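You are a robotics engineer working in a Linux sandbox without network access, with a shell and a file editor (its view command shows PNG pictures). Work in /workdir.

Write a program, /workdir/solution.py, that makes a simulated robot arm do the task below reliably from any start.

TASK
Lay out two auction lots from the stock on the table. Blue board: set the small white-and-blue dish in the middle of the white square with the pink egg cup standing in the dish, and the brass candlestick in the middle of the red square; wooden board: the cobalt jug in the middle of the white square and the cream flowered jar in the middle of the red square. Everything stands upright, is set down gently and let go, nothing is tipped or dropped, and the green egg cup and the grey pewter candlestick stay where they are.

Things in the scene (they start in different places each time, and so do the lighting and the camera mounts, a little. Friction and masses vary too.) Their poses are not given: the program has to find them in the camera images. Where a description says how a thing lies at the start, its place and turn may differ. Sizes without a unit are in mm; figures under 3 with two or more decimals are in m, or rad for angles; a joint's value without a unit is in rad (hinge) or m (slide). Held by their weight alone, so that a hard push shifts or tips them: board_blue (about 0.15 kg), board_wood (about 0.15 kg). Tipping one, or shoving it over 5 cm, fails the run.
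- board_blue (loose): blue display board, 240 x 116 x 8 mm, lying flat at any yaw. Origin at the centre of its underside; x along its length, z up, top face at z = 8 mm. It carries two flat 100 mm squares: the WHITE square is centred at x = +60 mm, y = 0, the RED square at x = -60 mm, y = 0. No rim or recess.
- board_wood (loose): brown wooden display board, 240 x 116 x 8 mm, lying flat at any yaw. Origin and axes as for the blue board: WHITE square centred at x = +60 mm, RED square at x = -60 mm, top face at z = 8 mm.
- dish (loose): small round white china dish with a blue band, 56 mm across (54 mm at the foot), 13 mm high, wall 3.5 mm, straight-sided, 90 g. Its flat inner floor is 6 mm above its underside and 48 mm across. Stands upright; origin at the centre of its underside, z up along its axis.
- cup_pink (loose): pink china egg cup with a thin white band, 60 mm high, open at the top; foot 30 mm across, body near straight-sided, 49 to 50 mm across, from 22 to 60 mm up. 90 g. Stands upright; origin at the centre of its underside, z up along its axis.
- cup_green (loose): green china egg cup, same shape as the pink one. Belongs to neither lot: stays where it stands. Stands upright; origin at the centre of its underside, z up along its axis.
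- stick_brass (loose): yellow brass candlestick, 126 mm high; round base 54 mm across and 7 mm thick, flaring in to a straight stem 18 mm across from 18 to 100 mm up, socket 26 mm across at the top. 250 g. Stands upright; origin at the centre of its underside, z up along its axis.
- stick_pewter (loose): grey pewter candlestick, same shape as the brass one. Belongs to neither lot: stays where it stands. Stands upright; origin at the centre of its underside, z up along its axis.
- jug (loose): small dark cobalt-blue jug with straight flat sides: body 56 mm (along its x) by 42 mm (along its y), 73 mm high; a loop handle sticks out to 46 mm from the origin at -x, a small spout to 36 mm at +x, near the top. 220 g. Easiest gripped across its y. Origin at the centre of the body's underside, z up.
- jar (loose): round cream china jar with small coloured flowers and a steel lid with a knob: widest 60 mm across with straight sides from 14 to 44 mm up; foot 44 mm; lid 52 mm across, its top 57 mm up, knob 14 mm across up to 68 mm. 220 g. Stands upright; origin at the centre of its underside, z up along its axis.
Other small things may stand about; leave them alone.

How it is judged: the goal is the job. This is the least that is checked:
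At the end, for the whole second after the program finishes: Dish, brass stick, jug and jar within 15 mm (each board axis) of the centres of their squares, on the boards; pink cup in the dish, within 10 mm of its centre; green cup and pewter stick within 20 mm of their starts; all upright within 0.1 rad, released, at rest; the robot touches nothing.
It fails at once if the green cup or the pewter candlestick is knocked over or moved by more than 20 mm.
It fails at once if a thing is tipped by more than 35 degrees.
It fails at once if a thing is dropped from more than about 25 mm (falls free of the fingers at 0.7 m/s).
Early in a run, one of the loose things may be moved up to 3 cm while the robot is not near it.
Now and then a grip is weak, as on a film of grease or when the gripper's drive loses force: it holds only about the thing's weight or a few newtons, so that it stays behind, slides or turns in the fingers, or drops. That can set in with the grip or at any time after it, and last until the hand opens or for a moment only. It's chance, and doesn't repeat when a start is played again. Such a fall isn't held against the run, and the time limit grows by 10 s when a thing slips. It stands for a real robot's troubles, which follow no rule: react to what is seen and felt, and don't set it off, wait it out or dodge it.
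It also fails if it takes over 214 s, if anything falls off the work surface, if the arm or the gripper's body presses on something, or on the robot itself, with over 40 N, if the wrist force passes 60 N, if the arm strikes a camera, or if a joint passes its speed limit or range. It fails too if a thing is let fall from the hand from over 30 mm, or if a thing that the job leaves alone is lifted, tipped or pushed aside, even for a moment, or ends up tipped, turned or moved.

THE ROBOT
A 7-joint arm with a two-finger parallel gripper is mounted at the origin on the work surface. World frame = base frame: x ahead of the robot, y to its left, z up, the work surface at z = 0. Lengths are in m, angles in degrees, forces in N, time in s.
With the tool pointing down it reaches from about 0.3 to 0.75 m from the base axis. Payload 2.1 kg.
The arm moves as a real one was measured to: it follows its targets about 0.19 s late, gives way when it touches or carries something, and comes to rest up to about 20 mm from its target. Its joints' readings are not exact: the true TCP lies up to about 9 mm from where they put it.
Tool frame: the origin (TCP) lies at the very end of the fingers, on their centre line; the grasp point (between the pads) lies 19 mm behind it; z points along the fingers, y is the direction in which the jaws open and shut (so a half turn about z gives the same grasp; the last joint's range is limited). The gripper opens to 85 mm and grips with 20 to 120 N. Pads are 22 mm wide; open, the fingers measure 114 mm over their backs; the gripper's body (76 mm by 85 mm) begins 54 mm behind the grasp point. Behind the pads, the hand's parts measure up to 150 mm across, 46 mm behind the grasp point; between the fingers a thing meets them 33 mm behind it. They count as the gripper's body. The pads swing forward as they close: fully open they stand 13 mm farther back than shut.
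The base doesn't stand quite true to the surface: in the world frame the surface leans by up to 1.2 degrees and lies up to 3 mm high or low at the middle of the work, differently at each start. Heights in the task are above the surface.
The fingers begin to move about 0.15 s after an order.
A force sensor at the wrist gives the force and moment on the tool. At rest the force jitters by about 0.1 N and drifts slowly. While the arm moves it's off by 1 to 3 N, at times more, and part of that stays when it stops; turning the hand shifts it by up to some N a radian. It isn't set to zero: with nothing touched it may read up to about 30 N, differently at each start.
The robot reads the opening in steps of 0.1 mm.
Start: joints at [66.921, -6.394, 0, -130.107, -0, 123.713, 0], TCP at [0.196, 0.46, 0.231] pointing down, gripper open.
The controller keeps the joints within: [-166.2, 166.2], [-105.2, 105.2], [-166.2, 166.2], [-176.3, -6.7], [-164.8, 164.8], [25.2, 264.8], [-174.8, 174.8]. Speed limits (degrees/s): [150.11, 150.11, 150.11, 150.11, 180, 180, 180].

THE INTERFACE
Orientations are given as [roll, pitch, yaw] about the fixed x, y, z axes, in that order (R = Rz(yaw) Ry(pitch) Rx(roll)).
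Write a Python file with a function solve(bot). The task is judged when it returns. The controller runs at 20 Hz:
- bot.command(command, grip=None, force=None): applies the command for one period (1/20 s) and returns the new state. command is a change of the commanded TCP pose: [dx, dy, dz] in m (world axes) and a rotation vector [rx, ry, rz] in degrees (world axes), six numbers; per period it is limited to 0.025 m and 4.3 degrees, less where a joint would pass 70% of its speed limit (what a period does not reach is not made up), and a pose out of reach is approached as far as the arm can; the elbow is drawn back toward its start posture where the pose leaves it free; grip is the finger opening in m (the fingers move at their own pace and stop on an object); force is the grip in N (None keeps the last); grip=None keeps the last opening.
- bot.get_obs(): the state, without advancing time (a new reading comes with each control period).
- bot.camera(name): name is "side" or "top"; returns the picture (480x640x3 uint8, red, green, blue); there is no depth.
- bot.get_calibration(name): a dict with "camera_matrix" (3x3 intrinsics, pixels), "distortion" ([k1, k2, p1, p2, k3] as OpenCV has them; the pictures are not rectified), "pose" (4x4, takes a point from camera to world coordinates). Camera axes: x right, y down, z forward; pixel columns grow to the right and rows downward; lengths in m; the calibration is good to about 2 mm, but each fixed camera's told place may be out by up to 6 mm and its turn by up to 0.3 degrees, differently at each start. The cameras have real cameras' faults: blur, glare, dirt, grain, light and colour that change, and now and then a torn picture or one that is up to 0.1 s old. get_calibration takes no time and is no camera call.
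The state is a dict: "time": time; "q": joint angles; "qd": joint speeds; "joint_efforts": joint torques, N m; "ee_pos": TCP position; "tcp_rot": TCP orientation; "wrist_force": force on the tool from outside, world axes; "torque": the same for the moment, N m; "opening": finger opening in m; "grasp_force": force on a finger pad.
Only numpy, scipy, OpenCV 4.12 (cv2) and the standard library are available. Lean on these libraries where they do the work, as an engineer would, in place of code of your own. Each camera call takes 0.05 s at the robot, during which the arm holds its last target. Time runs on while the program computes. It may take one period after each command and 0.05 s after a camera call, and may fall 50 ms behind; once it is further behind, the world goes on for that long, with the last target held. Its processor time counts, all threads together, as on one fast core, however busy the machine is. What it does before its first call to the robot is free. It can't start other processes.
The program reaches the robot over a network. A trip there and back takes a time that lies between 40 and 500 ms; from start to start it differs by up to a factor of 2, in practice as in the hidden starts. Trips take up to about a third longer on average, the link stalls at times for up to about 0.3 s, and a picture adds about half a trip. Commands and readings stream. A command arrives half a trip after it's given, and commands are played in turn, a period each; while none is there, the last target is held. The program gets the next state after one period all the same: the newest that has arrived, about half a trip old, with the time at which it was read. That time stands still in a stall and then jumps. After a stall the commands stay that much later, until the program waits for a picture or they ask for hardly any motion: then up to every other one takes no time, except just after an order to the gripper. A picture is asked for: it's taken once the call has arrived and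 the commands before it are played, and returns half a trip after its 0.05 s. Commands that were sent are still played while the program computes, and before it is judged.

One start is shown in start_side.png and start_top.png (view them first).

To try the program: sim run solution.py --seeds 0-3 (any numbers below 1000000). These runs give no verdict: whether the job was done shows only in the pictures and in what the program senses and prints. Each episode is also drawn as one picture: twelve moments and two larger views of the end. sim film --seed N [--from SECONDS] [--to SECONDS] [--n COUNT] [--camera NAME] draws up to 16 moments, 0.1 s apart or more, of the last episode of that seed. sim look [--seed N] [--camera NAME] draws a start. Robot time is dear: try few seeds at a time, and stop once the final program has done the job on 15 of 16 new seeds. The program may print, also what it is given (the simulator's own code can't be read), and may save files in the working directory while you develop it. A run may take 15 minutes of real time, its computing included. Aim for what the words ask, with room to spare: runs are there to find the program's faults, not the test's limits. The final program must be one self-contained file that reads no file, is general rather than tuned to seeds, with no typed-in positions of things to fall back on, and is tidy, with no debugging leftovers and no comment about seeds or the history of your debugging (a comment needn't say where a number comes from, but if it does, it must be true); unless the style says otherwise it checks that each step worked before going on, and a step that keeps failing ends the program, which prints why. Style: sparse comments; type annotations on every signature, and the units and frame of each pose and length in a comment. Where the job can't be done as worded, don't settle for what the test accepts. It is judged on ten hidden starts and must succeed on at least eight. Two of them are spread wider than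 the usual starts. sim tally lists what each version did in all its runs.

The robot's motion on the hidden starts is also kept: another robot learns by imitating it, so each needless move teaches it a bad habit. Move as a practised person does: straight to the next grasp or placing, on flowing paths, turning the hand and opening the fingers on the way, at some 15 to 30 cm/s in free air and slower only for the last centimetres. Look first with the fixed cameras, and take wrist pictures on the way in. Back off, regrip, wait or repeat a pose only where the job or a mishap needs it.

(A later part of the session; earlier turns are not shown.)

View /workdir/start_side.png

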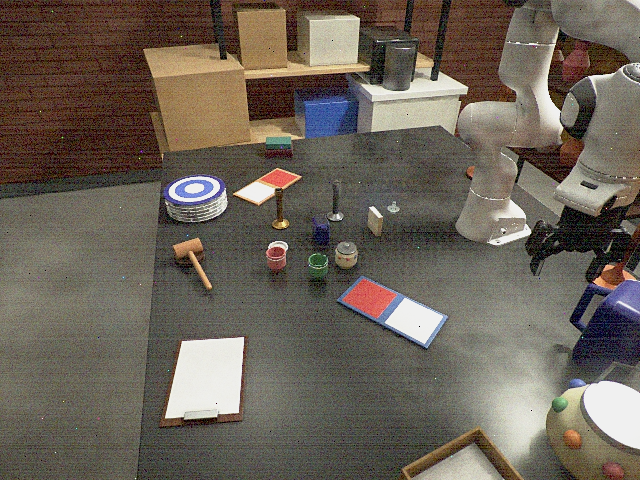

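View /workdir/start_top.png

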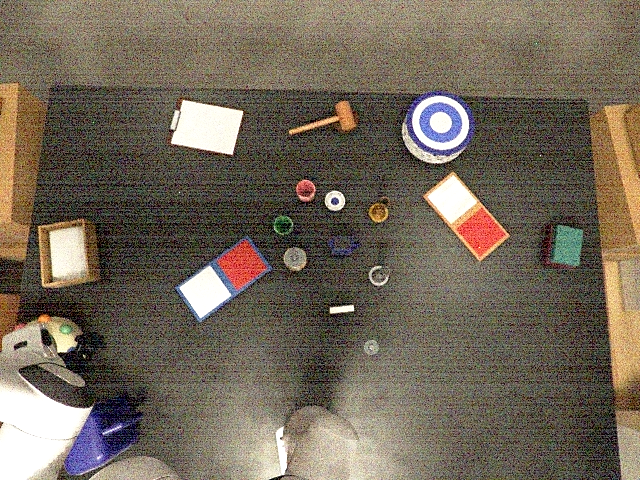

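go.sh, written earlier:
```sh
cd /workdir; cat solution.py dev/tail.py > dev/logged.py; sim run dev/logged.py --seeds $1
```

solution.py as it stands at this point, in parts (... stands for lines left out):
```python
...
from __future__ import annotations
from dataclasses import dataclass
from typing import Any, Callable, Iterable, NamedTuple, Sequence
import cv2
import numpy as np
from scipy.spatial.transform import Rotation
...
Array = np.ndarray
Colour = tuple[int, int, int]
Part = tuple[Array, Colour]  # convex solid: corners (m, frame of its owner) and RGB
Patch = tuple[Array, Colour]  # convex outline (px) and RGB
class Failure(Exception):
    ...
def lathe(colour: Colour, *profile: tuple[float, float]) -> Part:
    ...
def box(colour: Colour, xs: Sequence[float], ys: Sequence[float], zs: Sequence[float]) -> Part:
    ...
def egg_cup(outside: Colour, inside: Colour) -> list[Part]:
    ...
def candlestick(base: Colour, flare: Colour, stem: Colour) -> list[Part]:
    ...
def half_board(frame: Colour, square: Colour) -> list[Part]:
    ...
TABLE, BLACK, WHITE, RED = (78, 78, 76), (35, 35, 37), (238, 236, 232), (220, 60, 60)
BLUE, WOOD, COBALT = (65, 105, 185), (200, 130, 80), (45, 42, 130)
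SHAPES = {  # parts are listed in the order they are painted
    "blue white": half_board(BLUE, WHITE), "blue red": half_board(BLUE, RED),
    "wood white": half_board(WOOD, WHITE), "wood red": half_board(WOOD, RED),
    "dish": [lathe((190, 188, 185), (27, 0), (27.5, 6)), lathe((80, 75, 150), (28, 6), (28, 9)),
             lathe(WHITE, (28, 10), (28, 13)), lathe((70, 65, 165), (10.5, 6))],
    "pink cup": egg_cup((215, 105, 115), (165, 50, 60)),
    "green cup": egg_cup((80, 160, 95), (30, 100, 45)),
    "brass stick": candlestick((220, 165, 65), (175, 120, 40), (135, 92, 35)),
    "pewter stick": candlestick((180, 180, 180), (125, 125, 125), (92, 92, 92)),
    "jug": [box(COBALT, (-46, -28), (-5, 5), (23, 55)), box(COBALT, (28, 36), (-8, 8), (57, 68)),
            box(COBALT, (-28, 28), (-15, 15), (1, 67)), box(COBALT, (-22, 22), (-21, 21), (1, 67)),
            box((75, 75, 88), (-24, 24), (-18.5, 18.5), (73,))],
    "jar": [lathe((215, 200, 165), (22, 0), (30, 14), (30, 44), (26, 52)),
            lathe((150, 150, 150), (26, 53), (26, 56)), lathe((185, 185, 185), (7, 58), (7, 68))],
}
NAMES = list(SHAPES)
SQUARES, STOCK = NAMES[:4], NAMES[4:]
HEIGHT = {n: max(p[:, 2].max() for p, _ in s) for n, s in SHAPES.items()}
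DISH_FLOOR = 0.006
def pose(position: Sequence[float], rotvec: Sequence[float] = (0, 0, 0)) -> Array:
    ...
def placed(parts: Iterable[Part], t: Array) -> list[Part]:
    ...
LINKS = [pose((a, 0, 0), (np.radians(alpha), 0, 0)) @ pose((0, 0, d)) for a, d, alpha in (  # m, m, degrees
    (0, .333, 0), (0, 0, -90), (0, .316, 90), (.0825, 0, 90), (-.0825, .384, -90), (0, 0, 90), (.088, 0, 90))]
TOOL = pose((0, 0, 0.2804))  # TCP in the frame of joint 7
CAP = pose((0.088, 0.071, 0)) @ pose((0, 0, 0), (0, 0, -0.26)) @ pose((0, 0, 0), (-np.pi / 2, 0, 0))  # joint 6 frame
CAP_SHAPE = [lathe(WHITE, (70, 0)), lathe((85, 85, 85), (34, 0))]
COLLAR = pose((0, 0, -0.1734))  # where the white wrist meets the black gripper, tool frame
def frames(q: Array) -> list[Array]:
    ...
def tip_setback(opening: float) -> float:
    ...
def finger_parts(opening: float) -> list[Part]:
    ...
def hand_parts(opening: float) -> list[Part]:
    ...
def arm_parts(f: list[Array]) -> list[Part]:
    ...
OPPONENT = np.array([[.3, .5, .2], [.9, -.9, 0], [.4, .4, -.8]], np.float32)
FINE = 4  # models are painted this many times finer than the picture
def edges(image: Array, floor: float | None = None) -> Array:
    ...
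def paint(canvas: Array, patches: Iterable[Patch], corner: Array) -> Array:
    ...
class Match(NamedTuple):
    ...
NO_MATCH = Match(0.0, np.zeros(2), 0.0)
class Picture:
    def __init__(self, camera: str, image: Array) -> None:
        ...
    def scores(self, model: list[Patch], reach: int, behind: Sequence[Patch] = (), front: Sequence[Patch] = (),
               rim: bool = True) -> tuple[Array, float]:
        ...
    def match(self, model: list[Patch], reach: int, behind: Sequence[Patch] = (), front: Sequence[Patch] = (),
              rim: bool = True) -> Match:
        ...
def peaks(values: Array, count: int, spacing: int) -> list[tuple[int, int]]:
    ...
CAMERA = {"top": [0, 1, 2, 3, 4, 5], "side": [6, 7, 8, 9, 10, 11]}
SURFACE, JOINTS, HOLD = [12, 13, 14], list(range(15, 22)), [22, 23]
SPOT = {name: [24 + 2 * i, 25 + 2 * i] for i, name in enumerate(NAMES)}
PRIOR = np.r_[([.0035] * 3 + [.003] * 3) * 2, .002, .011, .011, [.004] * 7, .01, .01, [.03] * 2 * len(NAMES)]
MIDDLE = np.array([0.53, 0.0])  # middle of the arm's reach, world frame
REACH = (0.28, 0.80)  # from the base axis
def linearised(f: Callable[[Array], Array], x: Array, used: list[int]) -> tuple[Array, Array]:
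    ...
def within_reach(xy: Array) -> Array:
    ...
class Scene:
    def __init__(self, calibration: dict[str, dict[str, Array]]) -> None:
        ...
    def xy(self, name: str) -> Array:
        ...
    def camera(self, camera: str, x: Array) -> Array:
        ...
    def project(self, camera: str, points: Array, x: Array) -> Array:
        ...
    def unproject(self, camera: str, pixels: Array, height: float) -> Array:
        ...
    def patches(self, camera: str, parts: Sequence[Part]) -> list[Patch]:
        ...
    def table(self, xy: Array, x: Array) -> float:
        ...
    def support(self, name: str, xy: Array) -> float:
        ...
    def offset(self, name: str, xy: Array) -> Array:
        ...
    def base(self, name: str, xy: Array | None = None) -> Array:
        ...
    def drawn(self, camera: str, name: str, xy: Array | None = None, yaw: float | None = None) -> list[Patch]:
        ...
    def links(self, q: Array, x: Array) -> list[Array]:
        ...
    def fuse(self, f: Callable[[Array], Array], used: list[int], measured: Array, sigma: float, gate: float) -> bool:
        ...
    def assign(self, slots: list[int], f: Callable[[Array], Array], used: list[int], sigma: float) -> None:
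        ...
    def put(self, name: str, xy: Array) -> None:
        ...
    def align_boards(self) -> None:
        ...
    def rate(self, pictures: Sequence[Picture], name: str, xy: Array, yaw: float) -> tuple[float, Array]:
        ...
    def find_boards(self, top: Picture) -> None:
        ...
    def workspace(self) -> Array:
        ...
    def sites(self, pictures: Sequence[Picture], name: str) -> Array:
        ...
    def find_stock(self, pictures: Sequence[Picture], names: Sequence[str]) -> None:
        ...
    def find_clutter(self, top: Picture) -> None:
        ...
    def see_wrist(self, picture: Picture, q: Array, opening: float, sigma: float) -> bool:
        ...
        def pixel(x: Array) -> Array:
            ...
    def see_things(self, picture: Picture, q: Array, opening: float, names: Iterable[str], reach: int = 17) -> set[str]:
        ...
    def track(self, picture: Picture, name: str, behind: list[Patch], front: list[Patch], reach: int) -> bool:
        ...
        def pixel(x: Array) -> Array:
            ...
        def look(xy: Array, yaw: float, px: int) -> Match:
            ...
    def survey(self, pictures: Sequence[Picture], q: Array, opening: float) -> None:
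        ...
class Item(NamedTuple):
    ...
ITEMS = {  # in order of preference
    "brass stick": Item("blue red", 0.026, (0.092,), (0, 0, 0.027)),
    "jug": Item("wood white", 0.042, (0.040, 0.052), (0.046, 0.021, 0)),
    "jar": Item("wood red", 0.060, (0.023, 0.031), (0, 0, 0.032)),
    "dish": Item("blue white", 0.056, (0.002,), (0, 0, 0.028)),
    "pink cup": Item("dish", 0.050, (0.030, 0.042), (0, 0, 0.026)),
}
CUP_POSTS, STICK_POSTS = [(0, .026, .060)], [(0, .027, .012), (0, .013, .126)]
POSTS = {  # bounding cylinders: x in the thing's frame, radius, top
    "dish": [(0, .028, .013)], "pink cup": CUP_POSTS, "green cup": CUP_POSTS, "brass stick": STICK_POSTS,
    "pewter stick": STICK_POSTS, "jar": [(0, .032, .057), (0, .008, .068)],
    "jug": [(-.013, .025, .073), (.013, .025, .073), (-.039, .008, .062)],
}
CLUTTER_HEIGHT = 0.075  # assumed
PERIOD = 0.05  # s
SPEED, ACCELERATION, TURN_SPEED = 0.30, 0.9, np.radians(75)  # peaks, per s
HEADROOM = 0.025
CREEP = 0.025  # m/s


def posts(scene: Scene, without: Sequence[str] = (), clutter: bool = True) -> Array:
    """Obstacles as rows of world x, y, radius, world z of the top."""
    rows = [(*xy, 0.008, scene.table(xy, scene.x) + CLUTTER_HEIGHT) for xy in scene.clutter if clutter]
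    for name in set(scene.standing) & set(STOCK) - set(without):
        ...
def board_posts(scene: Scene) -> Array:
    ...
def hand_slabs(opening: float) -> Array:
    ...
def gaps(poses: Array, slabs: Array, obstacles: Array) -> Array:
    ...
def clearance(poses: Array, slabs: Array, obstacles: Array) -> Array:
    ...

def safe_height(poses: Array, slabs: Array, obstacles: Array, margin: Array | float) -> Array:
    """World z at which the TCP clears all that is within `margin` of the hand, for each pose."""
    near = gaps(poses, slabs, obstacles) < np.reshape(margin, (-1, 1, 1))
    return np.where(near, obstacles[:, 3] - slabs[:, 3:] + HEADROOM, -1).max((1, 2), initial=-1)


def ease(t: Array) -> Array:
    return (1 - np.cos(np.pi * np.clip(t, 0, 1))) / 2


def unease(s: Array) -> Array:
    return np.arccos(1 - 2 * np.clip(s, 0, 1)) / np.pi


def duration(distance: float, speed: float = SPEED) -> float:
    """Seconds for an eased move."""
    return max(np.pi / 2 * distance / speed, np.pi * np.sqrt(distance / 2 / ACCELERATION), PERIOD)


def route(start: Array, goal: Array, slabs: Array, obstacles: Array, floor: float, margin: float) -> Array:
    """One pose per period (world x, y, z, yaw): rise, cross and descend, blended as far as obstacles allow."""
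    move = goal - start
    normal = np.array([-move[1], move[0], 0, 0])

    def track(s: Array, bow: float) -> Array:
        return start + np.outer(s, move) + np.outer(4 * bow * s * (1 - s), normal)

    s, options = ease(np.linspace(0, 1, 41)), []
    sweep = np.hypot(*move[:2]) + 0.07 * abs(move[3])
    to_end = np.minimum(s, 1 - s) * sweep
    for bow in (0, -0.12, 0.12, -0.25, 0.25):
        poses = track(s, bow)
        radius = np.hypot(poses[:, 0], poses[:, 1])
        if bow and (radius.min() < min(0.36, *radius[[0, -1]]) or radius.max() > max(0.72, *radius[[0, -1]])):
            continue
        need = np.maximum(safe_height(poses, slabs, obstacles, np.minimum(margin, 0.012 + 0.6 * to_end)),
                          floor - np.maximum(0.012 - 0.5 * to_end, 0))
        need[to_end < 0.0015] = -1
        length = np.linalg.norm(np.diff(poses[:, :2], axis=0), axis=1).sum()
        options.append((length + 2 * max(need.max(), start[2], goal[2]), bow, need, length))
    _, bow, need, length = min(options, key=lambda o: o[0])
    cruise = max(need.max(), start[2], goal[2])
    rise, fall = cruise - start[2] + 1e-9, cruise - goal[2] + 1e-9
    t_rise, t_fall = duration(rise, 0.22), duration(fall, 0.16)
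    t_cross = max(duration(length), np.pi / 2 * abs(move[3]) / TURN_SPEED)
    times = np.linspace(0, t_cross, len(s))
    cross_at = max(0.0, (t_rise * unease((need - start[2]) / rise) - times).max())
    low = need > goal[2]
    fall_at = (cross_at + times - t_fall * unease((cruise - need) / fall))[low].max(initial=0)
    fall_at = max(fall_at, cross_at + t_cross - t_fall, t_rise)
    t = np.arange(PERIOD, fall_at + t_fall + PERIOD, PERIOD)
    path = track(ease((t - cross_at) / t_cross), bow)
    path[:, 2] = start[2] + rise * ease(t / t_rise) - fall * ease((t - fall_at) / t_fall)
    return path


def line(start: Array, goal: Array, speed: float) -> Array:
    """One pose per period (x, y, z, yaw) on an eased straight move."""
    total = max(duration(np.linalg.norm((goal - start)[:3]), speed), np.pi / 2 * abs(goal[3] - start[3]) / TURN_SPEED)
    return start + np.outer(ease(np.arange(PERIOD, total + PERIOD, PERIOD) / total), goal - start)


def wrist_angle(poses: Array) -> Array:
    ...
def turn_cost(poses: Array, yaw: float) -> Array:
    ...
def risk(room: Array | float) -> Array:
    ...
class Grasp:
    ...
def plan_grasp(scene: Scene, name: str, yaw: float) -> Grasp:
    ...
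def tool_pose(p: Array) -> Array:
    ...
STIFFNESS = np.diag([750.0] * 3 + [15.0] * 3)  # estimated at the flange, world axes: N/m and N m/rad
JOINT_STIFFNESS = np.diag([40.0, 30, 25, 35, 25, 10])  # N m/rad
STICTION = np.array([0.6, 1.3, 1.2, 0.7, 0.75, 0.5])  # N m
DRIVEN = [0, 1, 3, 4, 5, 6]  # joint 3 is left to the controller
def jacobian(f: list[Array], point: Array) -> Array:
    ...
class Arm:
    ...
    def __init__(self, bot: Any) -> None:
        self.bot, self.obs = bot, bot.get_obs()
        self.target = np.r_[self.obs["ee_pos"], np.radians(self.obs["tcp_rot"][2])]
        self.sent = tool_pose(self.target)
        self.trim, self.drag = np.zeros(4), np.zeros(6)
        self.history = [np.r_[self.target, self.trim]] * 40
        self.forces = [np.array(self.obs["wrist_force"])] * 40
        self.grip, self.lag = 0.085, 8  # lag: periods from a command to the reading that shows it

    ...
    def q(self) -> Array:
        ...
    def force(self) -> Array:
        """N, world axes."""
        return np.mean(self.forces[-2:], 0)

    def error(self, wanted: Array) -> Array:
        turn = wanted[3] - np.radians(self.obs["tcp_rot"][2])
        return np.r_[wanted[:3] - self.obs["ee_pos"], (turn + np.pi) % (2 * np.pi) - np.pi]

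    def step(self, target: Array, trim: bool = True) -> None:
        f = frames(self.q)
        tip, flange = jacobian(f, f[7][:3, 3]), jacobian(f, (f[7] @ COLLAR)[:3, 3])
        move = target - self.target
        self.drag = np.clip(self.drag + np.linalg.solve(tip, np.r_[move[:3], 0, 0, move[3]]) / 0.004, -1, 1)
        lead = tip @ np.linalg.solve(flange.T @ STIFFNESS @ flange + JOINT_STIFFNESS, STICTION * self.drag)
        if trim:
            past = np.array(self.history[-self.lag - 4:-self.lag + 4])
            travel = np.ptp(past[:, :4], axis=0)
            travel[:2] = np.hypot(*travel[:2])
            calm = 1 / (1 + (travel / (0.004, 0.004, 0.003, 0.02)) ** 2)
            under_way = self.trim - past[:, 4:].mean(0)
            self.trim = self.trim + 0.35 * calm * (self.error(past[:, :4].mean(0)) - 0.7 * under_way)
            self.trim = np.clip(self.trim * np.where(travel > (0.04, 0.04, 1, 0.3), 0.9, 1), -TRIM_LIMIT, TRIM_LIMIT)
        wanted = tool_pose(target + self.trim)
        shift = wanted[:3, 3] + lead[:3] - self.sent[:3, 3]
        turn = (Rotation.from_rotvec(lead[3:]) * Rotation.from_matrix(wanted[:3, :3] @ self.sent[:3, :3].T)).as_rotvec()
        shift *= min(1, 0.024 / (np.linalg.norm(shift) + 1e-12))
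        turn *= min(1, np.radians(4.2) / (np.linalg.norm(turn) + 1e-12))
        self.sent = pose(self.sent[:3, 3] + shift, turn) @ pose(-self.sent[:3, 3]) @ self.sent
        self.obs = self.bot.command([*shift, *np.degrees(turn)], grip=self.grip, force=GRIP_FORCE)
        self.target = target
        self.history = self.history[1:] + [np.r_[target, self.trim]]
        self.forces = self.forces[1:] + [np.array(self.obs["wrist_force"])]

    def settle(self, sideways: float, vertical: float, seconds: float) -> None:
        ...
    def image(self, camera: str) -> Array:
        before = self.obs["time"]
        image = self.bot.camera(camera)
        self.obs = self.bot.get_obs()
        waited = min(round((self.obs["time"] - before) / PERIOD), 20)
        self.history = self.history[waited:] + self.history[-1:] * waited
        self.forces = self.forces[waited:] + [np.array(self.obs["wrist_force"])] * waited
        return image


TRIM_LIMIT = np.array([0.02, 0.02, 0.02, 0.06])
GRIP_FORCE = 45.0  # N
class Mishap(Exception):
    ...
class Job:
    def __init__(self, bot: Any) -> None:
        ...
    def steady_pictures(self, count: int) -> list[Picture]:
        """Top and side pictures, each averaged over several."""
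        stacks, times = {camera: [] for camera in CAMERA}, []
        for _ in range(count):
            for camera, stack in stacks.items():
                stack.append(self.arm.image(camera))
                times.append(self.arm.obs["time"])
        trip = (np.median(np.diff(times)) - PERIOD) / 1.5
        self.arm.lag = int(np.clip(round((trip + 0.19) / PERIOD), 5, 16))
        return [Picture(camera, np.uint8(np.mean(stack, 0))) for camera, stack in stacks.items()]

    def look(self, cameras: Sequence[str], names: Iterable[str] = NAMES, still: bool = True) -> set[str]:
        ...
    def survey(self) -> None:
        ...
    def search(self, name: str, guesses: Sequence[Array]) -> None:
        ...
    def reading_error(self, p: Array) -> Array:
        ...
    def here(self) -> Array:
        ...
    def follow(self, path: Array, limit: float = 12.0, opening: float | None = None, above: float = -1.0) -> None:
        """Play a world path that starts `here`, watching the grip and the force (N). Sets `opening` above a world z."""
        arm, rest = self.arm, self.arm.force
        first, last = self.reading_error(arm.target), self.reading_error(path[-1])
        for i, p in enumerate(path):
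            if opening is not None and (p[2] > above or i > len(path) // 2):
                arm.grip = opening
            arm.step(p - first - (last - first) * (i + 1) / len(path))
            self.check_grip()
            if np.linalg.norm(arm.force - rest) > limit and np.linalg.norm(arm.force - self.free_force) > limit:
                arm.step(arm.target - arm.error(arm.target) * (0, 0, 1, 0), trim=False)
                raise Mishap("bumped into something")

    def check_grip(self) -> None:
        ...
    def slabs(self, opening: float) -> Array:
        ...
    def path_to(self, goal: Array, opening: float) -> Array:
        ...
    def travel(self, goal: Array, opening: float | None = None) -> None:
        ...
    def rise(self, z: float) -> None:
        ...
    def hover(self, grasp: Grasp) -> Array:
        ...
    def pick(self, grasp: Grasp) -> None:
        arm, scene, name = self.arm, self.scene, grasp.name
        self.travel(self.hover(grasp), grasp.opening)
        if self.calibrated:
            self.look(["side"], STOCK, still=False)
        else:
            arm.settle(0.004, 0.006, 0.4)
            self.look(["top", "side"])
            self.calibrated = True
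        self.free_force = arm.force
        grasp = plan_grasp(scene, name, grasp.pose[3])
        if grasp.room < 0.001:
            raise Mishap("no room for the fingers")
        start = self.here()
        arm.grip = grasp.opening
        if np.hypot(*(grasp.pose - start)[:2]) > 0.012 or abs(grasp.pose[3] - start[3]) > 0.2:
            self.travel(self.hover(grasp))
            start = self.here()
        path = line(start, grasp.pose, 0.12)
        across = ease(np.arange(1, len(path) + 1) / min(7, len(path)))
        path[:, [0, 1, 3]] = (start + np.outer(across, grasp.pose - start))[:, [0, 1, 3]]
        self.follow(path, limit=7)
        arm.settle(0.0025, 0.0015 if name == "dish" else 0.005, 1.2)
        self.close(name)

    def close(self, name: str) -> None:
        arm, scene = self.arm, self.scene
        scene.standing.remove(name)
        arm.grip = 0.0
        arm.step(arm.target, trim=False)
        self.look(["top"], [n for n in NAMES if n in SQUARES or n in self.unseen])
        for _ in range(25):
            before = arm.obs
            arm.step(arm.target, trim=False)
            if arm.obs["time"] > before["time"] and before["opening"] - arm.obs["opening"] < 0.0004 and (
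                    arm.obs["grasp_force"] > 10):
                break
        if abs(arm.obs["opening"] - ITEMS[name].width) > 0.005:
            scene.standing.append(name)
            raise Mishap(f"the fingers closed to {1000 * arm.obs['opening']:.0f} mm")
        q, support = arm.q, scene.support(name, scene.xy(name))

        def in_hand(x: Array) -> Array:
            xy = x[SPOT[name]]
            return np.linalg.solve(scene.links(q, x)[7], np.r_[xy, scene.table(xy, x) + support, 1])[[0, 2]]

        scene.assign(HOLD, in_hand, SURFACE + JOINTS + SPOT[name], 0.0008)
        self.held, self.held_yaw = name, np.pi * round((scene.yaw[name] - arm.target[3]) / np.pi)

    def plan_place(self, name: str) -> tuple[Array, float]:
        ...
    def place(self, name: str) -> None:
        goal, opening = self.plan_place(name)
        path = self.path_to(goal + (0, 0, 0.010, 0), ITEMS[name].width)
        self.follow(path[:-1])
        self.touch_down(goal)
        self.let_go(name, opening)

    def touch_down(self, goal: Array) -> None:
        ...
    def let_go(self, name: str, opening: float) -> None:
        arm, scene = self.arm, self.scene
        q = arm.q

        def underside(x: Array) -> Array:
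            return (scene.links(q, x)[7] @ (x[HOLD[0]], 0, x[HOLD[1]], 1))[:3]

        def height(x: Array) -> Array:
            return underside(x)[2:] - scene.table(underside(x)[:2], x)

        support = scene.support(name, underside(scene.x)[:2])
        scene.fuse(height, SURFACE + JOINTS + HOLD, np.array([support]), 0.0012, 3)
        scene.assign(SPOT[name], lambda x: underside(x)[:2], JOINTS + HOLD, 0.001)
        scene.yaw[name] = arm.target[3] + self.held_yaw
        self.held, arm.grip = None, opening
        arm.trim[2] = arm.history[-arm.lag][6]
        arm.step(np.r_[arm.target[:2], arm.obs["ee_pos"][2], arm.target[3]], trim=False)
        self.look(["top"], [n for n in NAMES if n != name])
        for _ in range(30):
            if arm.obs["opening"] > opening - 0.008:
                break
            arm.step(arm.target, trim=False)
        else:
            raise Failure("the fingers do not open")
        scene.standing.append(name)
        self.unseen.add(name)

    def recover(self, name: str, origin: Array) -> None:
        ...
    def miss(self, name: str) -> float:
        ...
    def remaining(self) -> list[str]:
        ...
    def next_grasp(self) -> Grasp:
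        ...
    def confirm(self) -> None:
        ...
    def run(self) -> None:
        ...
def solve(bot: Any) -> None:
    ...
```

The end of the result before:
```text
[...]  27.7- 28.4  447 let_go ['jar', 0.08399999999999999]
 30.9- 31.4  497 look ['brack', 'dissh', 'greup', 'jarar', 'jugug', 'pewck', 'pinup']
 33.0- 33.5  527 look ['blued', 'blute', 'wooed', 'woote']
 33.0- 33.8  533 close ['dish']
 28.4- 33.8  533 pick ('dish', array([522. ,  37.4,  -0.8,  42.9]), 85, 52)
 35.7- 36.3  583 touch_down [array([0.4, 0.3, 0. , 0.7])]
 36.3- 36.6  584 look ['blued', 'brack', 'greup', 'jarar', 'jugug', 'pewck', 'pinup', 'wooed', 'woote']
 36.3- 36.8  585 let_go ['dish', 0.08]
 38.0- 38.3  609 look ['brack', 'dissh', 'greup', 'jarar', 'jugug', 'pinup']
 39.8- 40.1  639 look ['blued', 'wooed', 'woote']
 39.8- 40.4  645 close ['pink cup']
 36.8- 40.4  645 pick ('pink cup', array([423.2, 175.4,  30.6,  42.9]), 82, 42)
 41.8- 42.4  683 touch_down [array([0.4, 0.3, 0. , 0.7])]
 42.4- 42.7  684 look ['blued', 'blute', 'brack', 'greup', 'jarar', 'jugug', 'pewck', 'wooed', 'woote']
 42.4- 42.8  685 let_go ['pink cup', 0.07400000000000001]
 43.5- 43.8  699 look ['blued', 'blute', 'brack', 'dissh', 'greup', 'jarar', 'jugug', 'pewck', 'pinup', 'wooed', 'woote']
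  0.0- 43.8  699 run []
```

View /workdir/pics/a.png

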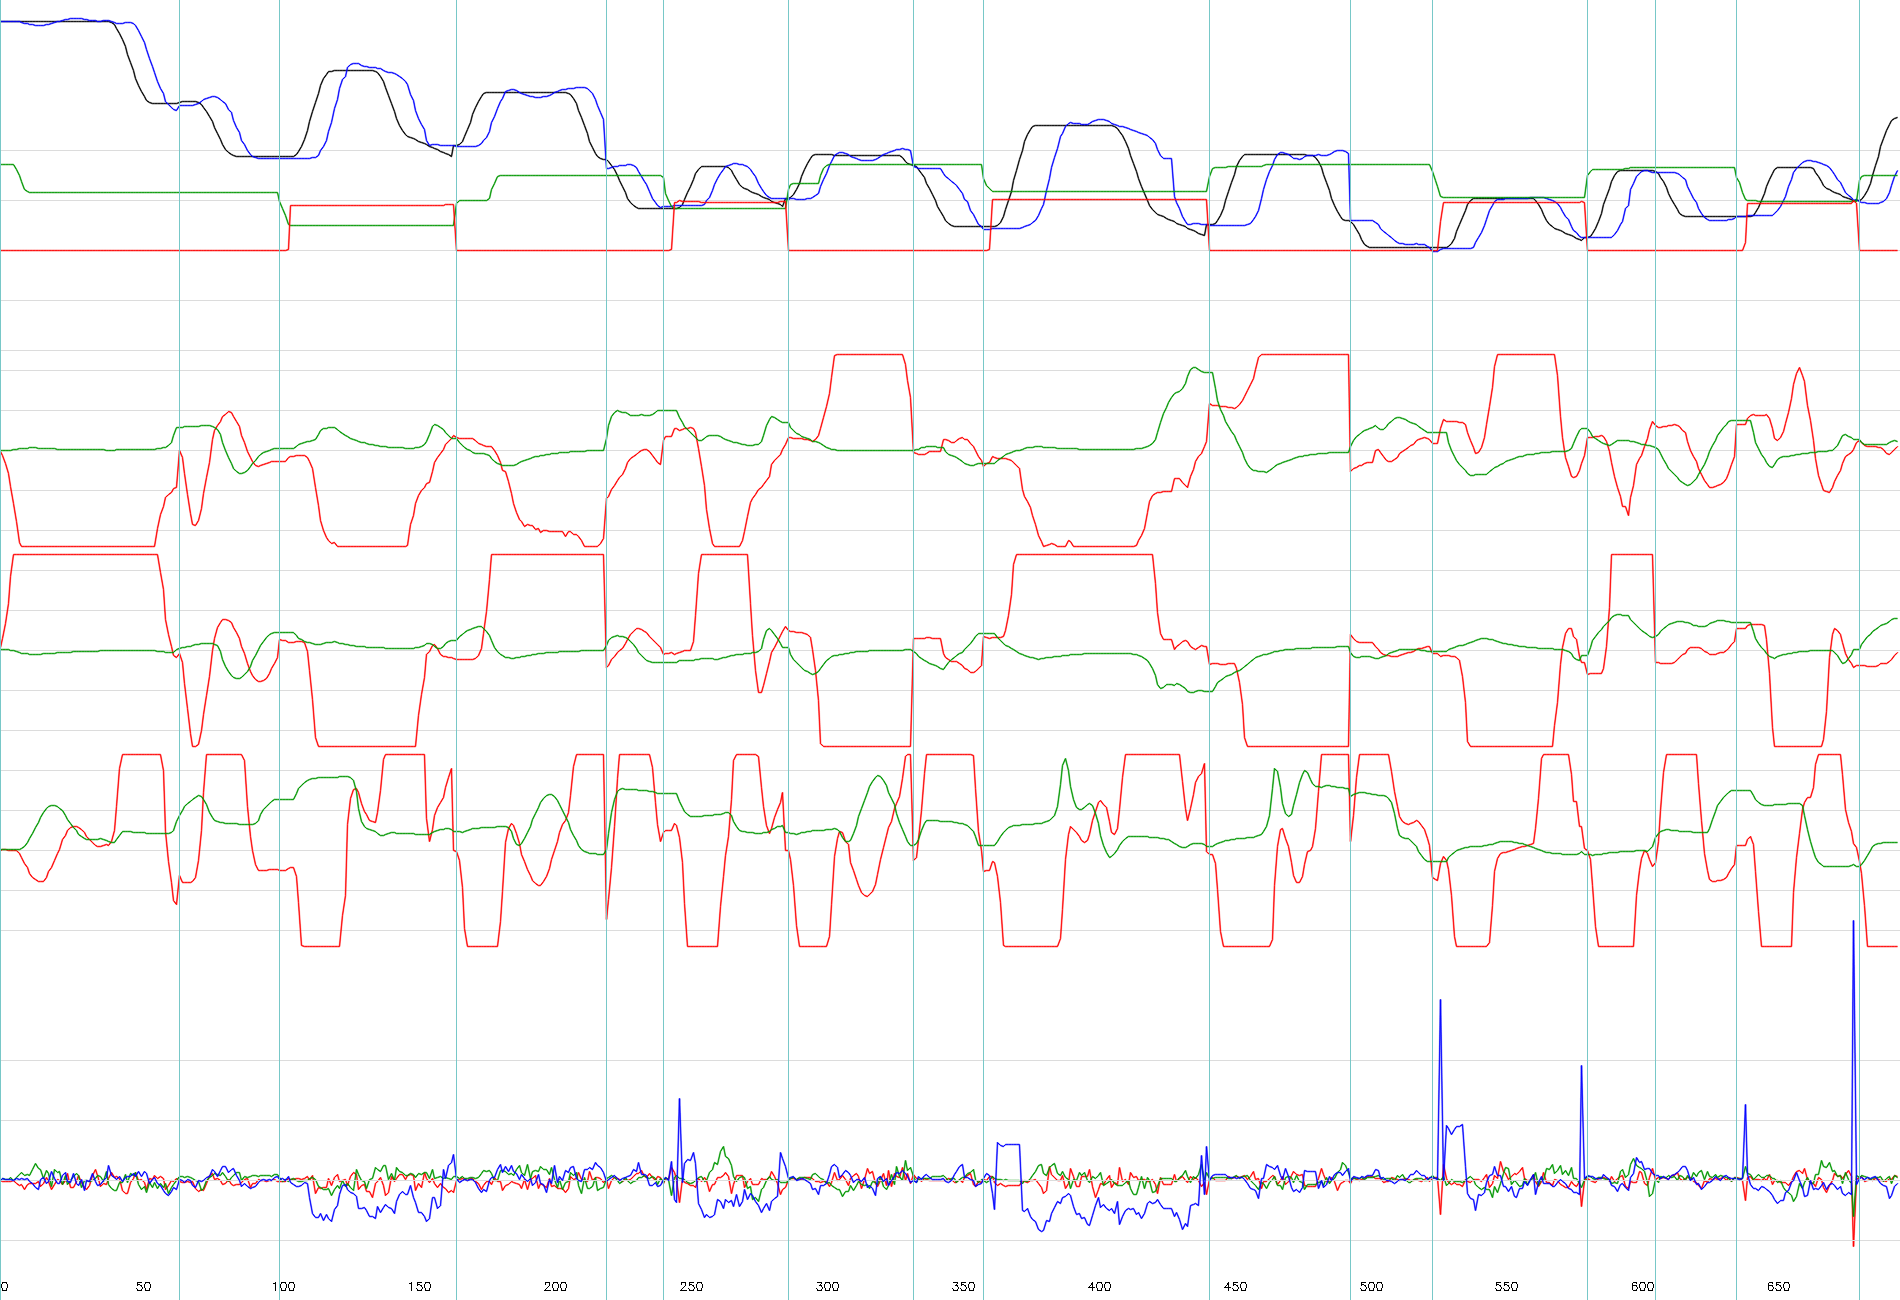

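```bash
cd /workdir; cat > dev/ed.py <<'E'
def rep(*pairs):
    s=open('/workdir/solution.py').read()
    for a,b in pairs:
        assert s.count(a)==1,(s.count(a),a)
        s=s.replace(a,b)
    open('/workdir/solution.py','w').write(s)
def between(a,b,new):
    s=open('/workdir/solution.py').read();i=s.index(a);j=s.index(b,i)
    open('/workdir/solution.py','w').write(s[:i]+new+s[j:])
E
python3 - <<'E'
import sys;sys.path.insert(0,'dev')
from ed import *
between("def ease(","def route(",'''def ease(t: Array) -> Array:
    """Minimum-jerk progress."""
    t = np.clip(t, 0, 1)
    return t ** 3 * (10 - 15 * t + 6 * t * t)


def unease(s: Array) -> Array:
    t = np.linspace(0, 1, 101)
    return np.interp(s, ease(t), t)


def duration(distance: float, speed: float = SPEED, turn: float = 0.0) -> float:
    """Seconds for an eased move."""
    return max(1.875 * distance / speed, np.sqrt(5.8 * distance / ACCELERATION), 1.875 * abs(turn) / TURN_SPEED, PERIOD)


''')
rep(("max(duration(length), np.pi / 2 * abs(move[3]) / TURN_SPEED)","duration(length, turn=move[3])"),
("max(duration(np.linalg.norm((goal - start)[:3]), speed), np.pi / 2 * abs(goal[3] - start[3]) / TURN_SPEED)","duration(np.linalg.norm((goal - start)[:3]), speed, goal[3] - start[3])"),
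("0.30, 0.9, np.radians(75)","0.34, 0.9, np.radians(78)"),
("duration(rise, 0.22), duration(fall, 0.16)","duration(rise, 0.25), duration(fall, 0.18)"),
("line(start, grasp.pose, 0.12)","line(start, grasp.pose, 0.14)"),
("CREEP = 0.025","CREEP = 0.018"),
("""    def step(self, target: Array, trim: bool = True) -> None:
""","""    def adjust(self) -> None:
        \"\"\"Trim away what is left of the tracking error, along axes that are nearly still.\"\"\"
        history = np.array(self.history)
        lags = np.arange(self.least_lag - 2, self.least_lag + 10)
        distances = np.linalg.norm(history[-lags, :3] - self.obs["ee_pos"], axis=1)
        if np.ptp(distances) > 0.02:
            self.lag = int(lags[np.argmin(distances)])
        past = history[-self.lag - 4:-self.lag + 4 or None]
        travel = np.ptp(history[-self.lag - 6:-self.lag + 4 or None, :4], axis=0)
        travel[:2] = np.hypot(*travel[:2])
        calm = 1 / (1 + (travel / (0.004, 0.004, 0.002, 0.02)) ** 2)
        under_way = self.trim - past[:, 4:].mean(0)
        trim = self.trim + 0.25 * calm * (self.error(past[:, :4].mean(0)) - under_way)
        self.trim = np.clip(trim * np.where(travel > (0.04, 0.04, 1, 0.3), 0.9, 1), -TRIM_LIMIT, TRIM_LIMIT)

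    def step(self, target: Array, free: bool = True) -> None:
        \"\"\"Send one period's command. Corrections are frozen unless the hand is `free` of contact.\"\"\"
"""),
("self.grip, self.lag = 0.085, 8  # lag: periods from a command to the reading that shows it","self.grip = 0.085\n        self.lag = self.least_lag = 8  # periods from a command to the reading that shows it"),
("self.arm.lag = int(np.clip(round((trip + 0.19) / PERIOD), 5, 16))","self.arm.least_lag = int(np.clip(round((trip + 0.19) / PERIOD), 6, 18))"),
("""        waited = min(""","""        self.lag = self.least_lag
        waited = min("""),
("        self.follow(path[:-1])\n","""        self.follow(path[np.linalg.norm((path - path[-1])[:, :3] * (3, 3, 1), axis=1) > 0.001])
"""),
("goal + (0, 0, 0.010, 0)","goal + (0, 0, 0.009, 0)"),
("arm.trim[2] = arm.history[-arm.lag][6]\n        arm.step(np.r_[arm.target[:2], arm.obs[\"ee_pos\"][2], arm.target[3]]","arm.step(np.r_[arm.target[:2], arm.obs[\"ee_pos\"][2] - 0.001, arm.target[3]]"),
)
between("        move = target - self.target\n","        wanted = tool_pose(target + self.trim)",'''        if free:
            move = target - self.target
            self.drag = np.clip(self.drag + np.linalg.solve(tip, np.r_[move[:3], 0, 0, move[3]]) / 0.004, -1, 1)
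            self.adjust()
        lead = tip @ np.linalg.solve(flange.T @ STIFFNESS @ flange + JOINT_STIFFNESS, STICTION * self.drag)
''')
s=open('solution.py').read().replace("trim=False","free=False");open('solution.py','w').write(s)
E
time bash dev/go.sh 1-4
```

```text
seed 1: ran (48.17 s, 2.14 s of it while the program computed)
  peaks (forces smoothed over 0.04 s; joint_speed as a share of its limit): {'wrist_N': 17.12, 'joint_speed': 0.52}
  printed:
    Done; mm off centre: brass stick 3, jug 3, jar 3, dish 10, pink cup 2
    log /workdir/logs/1799221261_82965.pkl
seed 2: ran (48.23 s, 1.78 s of it while the program computed)
  peaks (forces smoothed over 0.04 s; joint_speed as a share of its limit): {'wrist_N': 9.98, 'joint_speed': 0.57}
  printed:
    Done; mm off centre: brass stick 9, jug 6, jar 4, dish 2, pink cup 2
    log /workdir/logs/1799221267_99817.pkl
seed 3: ran (51.67 s, 1.62 s of it while the program computed)
  peaks (forces smoothed over 0.04 s; joint_speed as a share of its limit): {'wrist_N': 11.32, 'joint_speed': 0.48}
  printed:
    Done; mm off centre: brass stick 4, jug 6, jar 1, dish 4, pink cup 2
    log /workdir/logs/1799221259_31723.pkl
seed 4: ran (54.34 s, 2.28 s of it while the program computed)
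  peaks (forces smoothed over 0.04 s; joint_speed as a share of its limit): {'wrist_N': 9.68, 'joint_speed': 0.37}
  printed:
    Done; mm off centre: brass stick 5, jug 7, jar 5, dish 3, pink cup 1
    log /workdir/logs/1799221260_46474.pkl
seed 1 drawn, picture: /workdir/pics/film_18_1.png
seed 2 drawn, picture: /workdir/pics/film_18_2.png
seed 3 drawn, picture: /workdir/pics/film_18_3.png
seed 4 drawn, picture: /workdir/pics/film_18_4.png
4 run

real	1m33.341s
user	0m0.062s
sys	0m0.000s
```

```bash
cd /workdir; cat > dev/sum.py <<'E'
import sys;sys.path.insert(0,'.')
import pickle,glob
from solution import *
np.set_printoptions(precision=1,suppress=True,linewidth=200,sign=' ',floatmode='fixed')
for f in sorted(glob.glob('logs/*'))[-int(sys.argv[1]):]:
    d=pickle.load(open(f,'rb'));S=d['steps'];print(f,'lag',d['lag'],d['x'][:22]*1000)
    ee=np.array([s[0]['ee_pos'] for s in S])*1e3;T=np.array([s[1][:3] for s in S])*1e3
    for n,t0,t1,k,a in d['ev']:
        if n=='put' and k>0: print('   MOVED',a[0],round(t0,1))
        if n=='see_wrist' and not a[1]: print('   wrist rejected',a[0],round(t0,1))
        if n in('recover','search'): print('  ',n,a[0],round(t0,1),round(t1,1))
        if n=='pick': room=a[0][3]
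        if n=='close':
            kc=max(i for i in range(k) if S[i][4]>0);nm=a[0];e0=ee[kc]-T[kc];e1=ee[k-1]-T[kc]
        if n=='touch_down': kt=k-1
        if n=='let_go':
            ps=[p for p in d['pics'] if p[3]>k];x0=ps[0][4][SPOT[nm]] if ps else 0
            print(f'   {nm:12s} room {room*1e3:3.0f} pick',e0,e1,' touch',(ee[kt-2]-T[kt])[:2],(ee[kt]-T[kt]),'rel',(ee[min(k+2,len(S)-1)]-T[kt])[:2],'trim',S[kt][2][:3]*1e3,'seen-pred',(d['x'][SPOT[nm]]-x0)*1e3)
E
python3 dev/sum.py 5; python3 dev/an.py logs/1799221267_99817.pkl >/dev/null
```

View /workdir/pics/a.png

```text
logs/1799221128_17351.pkl lag 7 [ 0.7  2.1  3.3 -0.5 -0.7 -1.9 -1.1  0.3 -4.3  1.9  1.7  2.2  1.9 -2.7 10.1  0.7  4.1  3.5 -1.5  8.9  0.7  0.1]
   MOVED brass stick 5.9
   brass stick  room  66 pick [-1.5 -1.6 -2.5] [-0.8  1.0 -2.2]  touch [ 0.7 -0.8] [ 1.4 -1.0 10.2] rel [ 1.4 -1.3] trim [ 1.5  1.2  2.6] seen-pred [-3.0  4.0]
   jug          room  37 pick [-1.6  0.7  3.2] [ 2.6 -0.5  3.1]  touch [-1.0  1.1] [ 0.1  2.3  7.2] rel [ 1.5  2.3] trim [ 3.4  0.3  3.0] seen-pred [ 1.1  3.4]
   jar          room  35 pick [-0.8 -2.3  2.3] [-0.9  1.6 -1.6]  touch [-0.8  0.3] [  0.4   0.5  10.8] rel [ 5.6 -1.6] trim [ 9.6 -5.1  0.7] seen-pred [ 5.3  0.2]
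   dish         room  52 pick [ 1.5  0.4  1.4] [ 3.5 -0.7 -1.3]  touch [-3.4  1.3] [-1.7 -1.6  2.9] rel [ 1.6 -3.0] trim [ 2.7 -0.7 -0.2] seen-pred [ 2.9  1.3]
   pink cup     room  42 pick [-1.8  0.6 -2.4] [ 4.4  3.2  1.7]  touch [-0.6 -1.1] [ 0.0 -2.2  0.8] rel [ 0.4 -2.1] trim [ 1.3  0.1 -1.8] seen-pred [ 0.4  1.8]
logs/1799221259_31723.pkl lag 8 [ 1.4 -0.9 -1.1 -1.6 -4.3  1.8  0.4 -1.0 -1.1 -1.3  1.5 -1.6 -1.2 22.2  2.9  1.7 -1.4  1.0  2.0  1.3  2.6 -0.1]
   MOVED dish 6.5
   brass stick  room  25 pick [-0.4  0.8  4.3] [ 0.5  1.0  2.1]  touch [-0.8  2.7] [-0.2  2.4  5.8] rel [ 2.2  1.1] trim [ 2.7 -4.0  5.0] seen-pred [ 1.9 -0.2]
   jug          room  87 pick [ 0.6 -0.2  3.1] [ 1.5 -0.4  1.0]  touch [-2.0 -2.2] [-2.0 -2.0 11.4] rel [ 2.1  0.7] trim [ 2.4  2.6  9.4] seen-pred [ 0.1 -2.7]
   jar          room  21 pick [-2.3  0.9 -2.2] [ 4.3  0.2  1.9]  touch [-4.5 -2.5] [-3.0 -2.7  6.6] rel [ 5.6  1.9] trim [ 7.1  2.6  4.3] seen-pred [ 3.3  2.6]
   dish         room  37 pick [ 1.6  1.2  3.3] [ 3.2  1.8  2.5]  touch [ 1.3 -0.1] [ 2.3 -0.1  4.3] rel [ 3.4 -0.2] trim [ 0.6 -0.0 -0.4] seen-pred [ 1.8 -0.6]
   pink cup     room  20 pick [-1.7 -1.5  2.2] [ 1.3 -0.3  2.3]  touch [ 0.7  1.8] [  1.2   1.5  10.5] rel [ 1.3  0.2] trim [ 0.4 -2.2  4.3] seen-pred [ 0.1 -0.1]
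logs/1799221260_46474.pkl lag 8 [-0.7 -1.2 -3.2  1.3  1.4 -2.3 -0.5 -1.2 -1.7 -0.4  1.3  1.2  1.6 -5.1 -4.4 -0.3  4.6  5.5 -3.2  7.7  2.6  0.0]
   MOVED blue white 7.8
   MOVED blue red 7.8
   brass stick  room  88 pick [-0.9  1.7  2.8] [-1.2 -0.3 -1.4]  touch [-1.1 -4.3] [-1.0 -4.2  9.3] rel [ 1.3 -0.8] trim [ 3.7  5.5  4.1] seen-pred [-2.0  4.0]
   jug          room  89 pick [-0.4  2.3  4.8] [-0.5 -0.1  0.2]  touch [ 0.9  3.1] [ 1.2  2.8  9.3] rel [ 1.3 -1.3] trim [ 1.0 -4.5  3.9] seen-pred [ 2.0  1.6]
   jar          room  37 pick [-2.0 -1.5 -3.7] [ 1.0  0.6 -0.0]  touch [ 1.1  2.3] [  1.5   2.0  14.6] rel [ 3.1 -0.3] trim [ 1.2 -2.7  4.5] seen-pred [ 2.5  1.1]
   dish         room  22 pick [ 0.7 -0.8  1.4] [ 2.1 -0.5  1.6]  touch [ 0.0 -1.1] [ 1.1 -0.8  8.4] rel [ 2.5 -0.6] trim [ 0.9  1.6  1.1] seen-pred [ 1.5  2.0]
   pink cup     room  60 pick [-0.6  1.8  2.7] [-0.0  0.4 -2.5]  touch [ 0.3 -1.2] [ 0.2 -1.1 11.5] rel [ 0.7 -0.3] trim [-0.2  1.2  6.3] seen-pred [ 0.2  0.6]
logs/1799221261_82965.pkl lag 7 [  2.6  -4.6  -4.9  -0.9   3.7  -0.8  -1.3  -1.5  -6.3  -2.2   1.0  -0.7  -0.6 -12.9  -2.7   0.8   1.6   1.9   1.6   1.5   2.7   0.0]
   MOVED dish 12.1
   brass stick  room  43 pick [ 0.8  1.6  2.7] [ 1.4  1.4 -0.2]  touch [ 0.2  0.5] [ 0.8 -0.0 10.6] rel [ 1.4  0.1] trim [ 1.6 -0.7  7.9] seen-pred [ 2.1 -3.3]
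   jug          room  18 pick [ 0.5  2.4  3.0] [ 0.5  0.1 -0.7]  touch [-4.9 -2.8] [-4.1 -2.8 -3.0] rel [ 0.9 -2.7] trim [ 1.1  0.5  4.7] seen-pred [ 3.9 -0.7]
   jar          room  32 pick [-0.4  0.7  4.6] [-0.0 -0.3 -2.5]  touch [-3.8 -3.3] [-2.4 -2.6 -1.2] rel [ 3.3 -0.8] trim [ 1.6  1.3  3.3] seen-pred [ 3.4  0.8]
   dish         room  72 pick [-0.4  1.4  0.4] [ 1.2 -0.4  0.7]  touch [ 2.5  0.0] [ 4.6 -1.9 10.1] rel [ 6.5 -5.1] trim [ 3.5 -4.4  3.4] seen-pred [ 4.6 -2.1]
   pink cup     room  27 pick [-1.5 -1.6 -4.9] [-0.2  0.5 -3.9]  touch [-0.7  1.6] [ 0.7  0.6  9.4] rel [ 2.8 -0.7] trim [ 4.1 -3.8  3.4] seen-pred [ 1.4 -1.4]
logs/1799221267_99817.pkl lag 7 [ 0.2  3.3  0.5  0.8  0.9 -0.6  0.4 -0.9 -0.1  3.0  1.7 -2.0  0.5  9.1 12.4 -0.5 -1.1  5.0  0.3  8.9  1.6 -0.1]
   MOVED jug 5.4
   brass stick  room  25 pick [-1.7  0.6  4.1] [-0.8 -0.4  0.4]  touch [-3.5 -3.4] [-1.4 -2.0  2.0] rel [ 1.6 -0.5] trim [ 0.1  0.1  6.2] seen-pred [  1.1  11.5]
   MOVED brass stick 12.5
   jug          room  39 pick [-2.1 -0.0  2.8] [-0.6 -0.9  0.9]  touch [ 1.1  2.6] [ 2.2  1.9  9.9] rel [ 4.6 -3.1] trim [ 3.2 -5.8  5.2] seen-pred [ 3.4 -1.4]
   jar          room  60 pick [-1.9  0.9 -0.8] [ 3.5 -1.0  2.7]  touch [ 0.1 -0.5] [ 0.8 -0.2  6.6] rel [ 2.5  1.4] trim [ 3.9  2.2  1.6] seen-pred [ 2.5  4.1]
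   dish         room  28 pick [ 2.3 -1.9  2.1] [ 3.7 -1.1  3.6]  touch [ 1.6 -1.0] [ 2.2 -0.8  8.0] rel [ 2.3 -0.9] trim [-0.4  1.2  0.9] seen-pred [-2.1  2.8]
   pink cup     room 100 pick [ 1.1  0.1  1.5] [ 1.7  0.8 -4.1]  touch [ 1.1 -1.3] [ 1.5 -0.9 11.4] rel [ 2.8  0.1] trim [-0.5  2.6  3.6] seen-pred [-1.7 -0.3]
```

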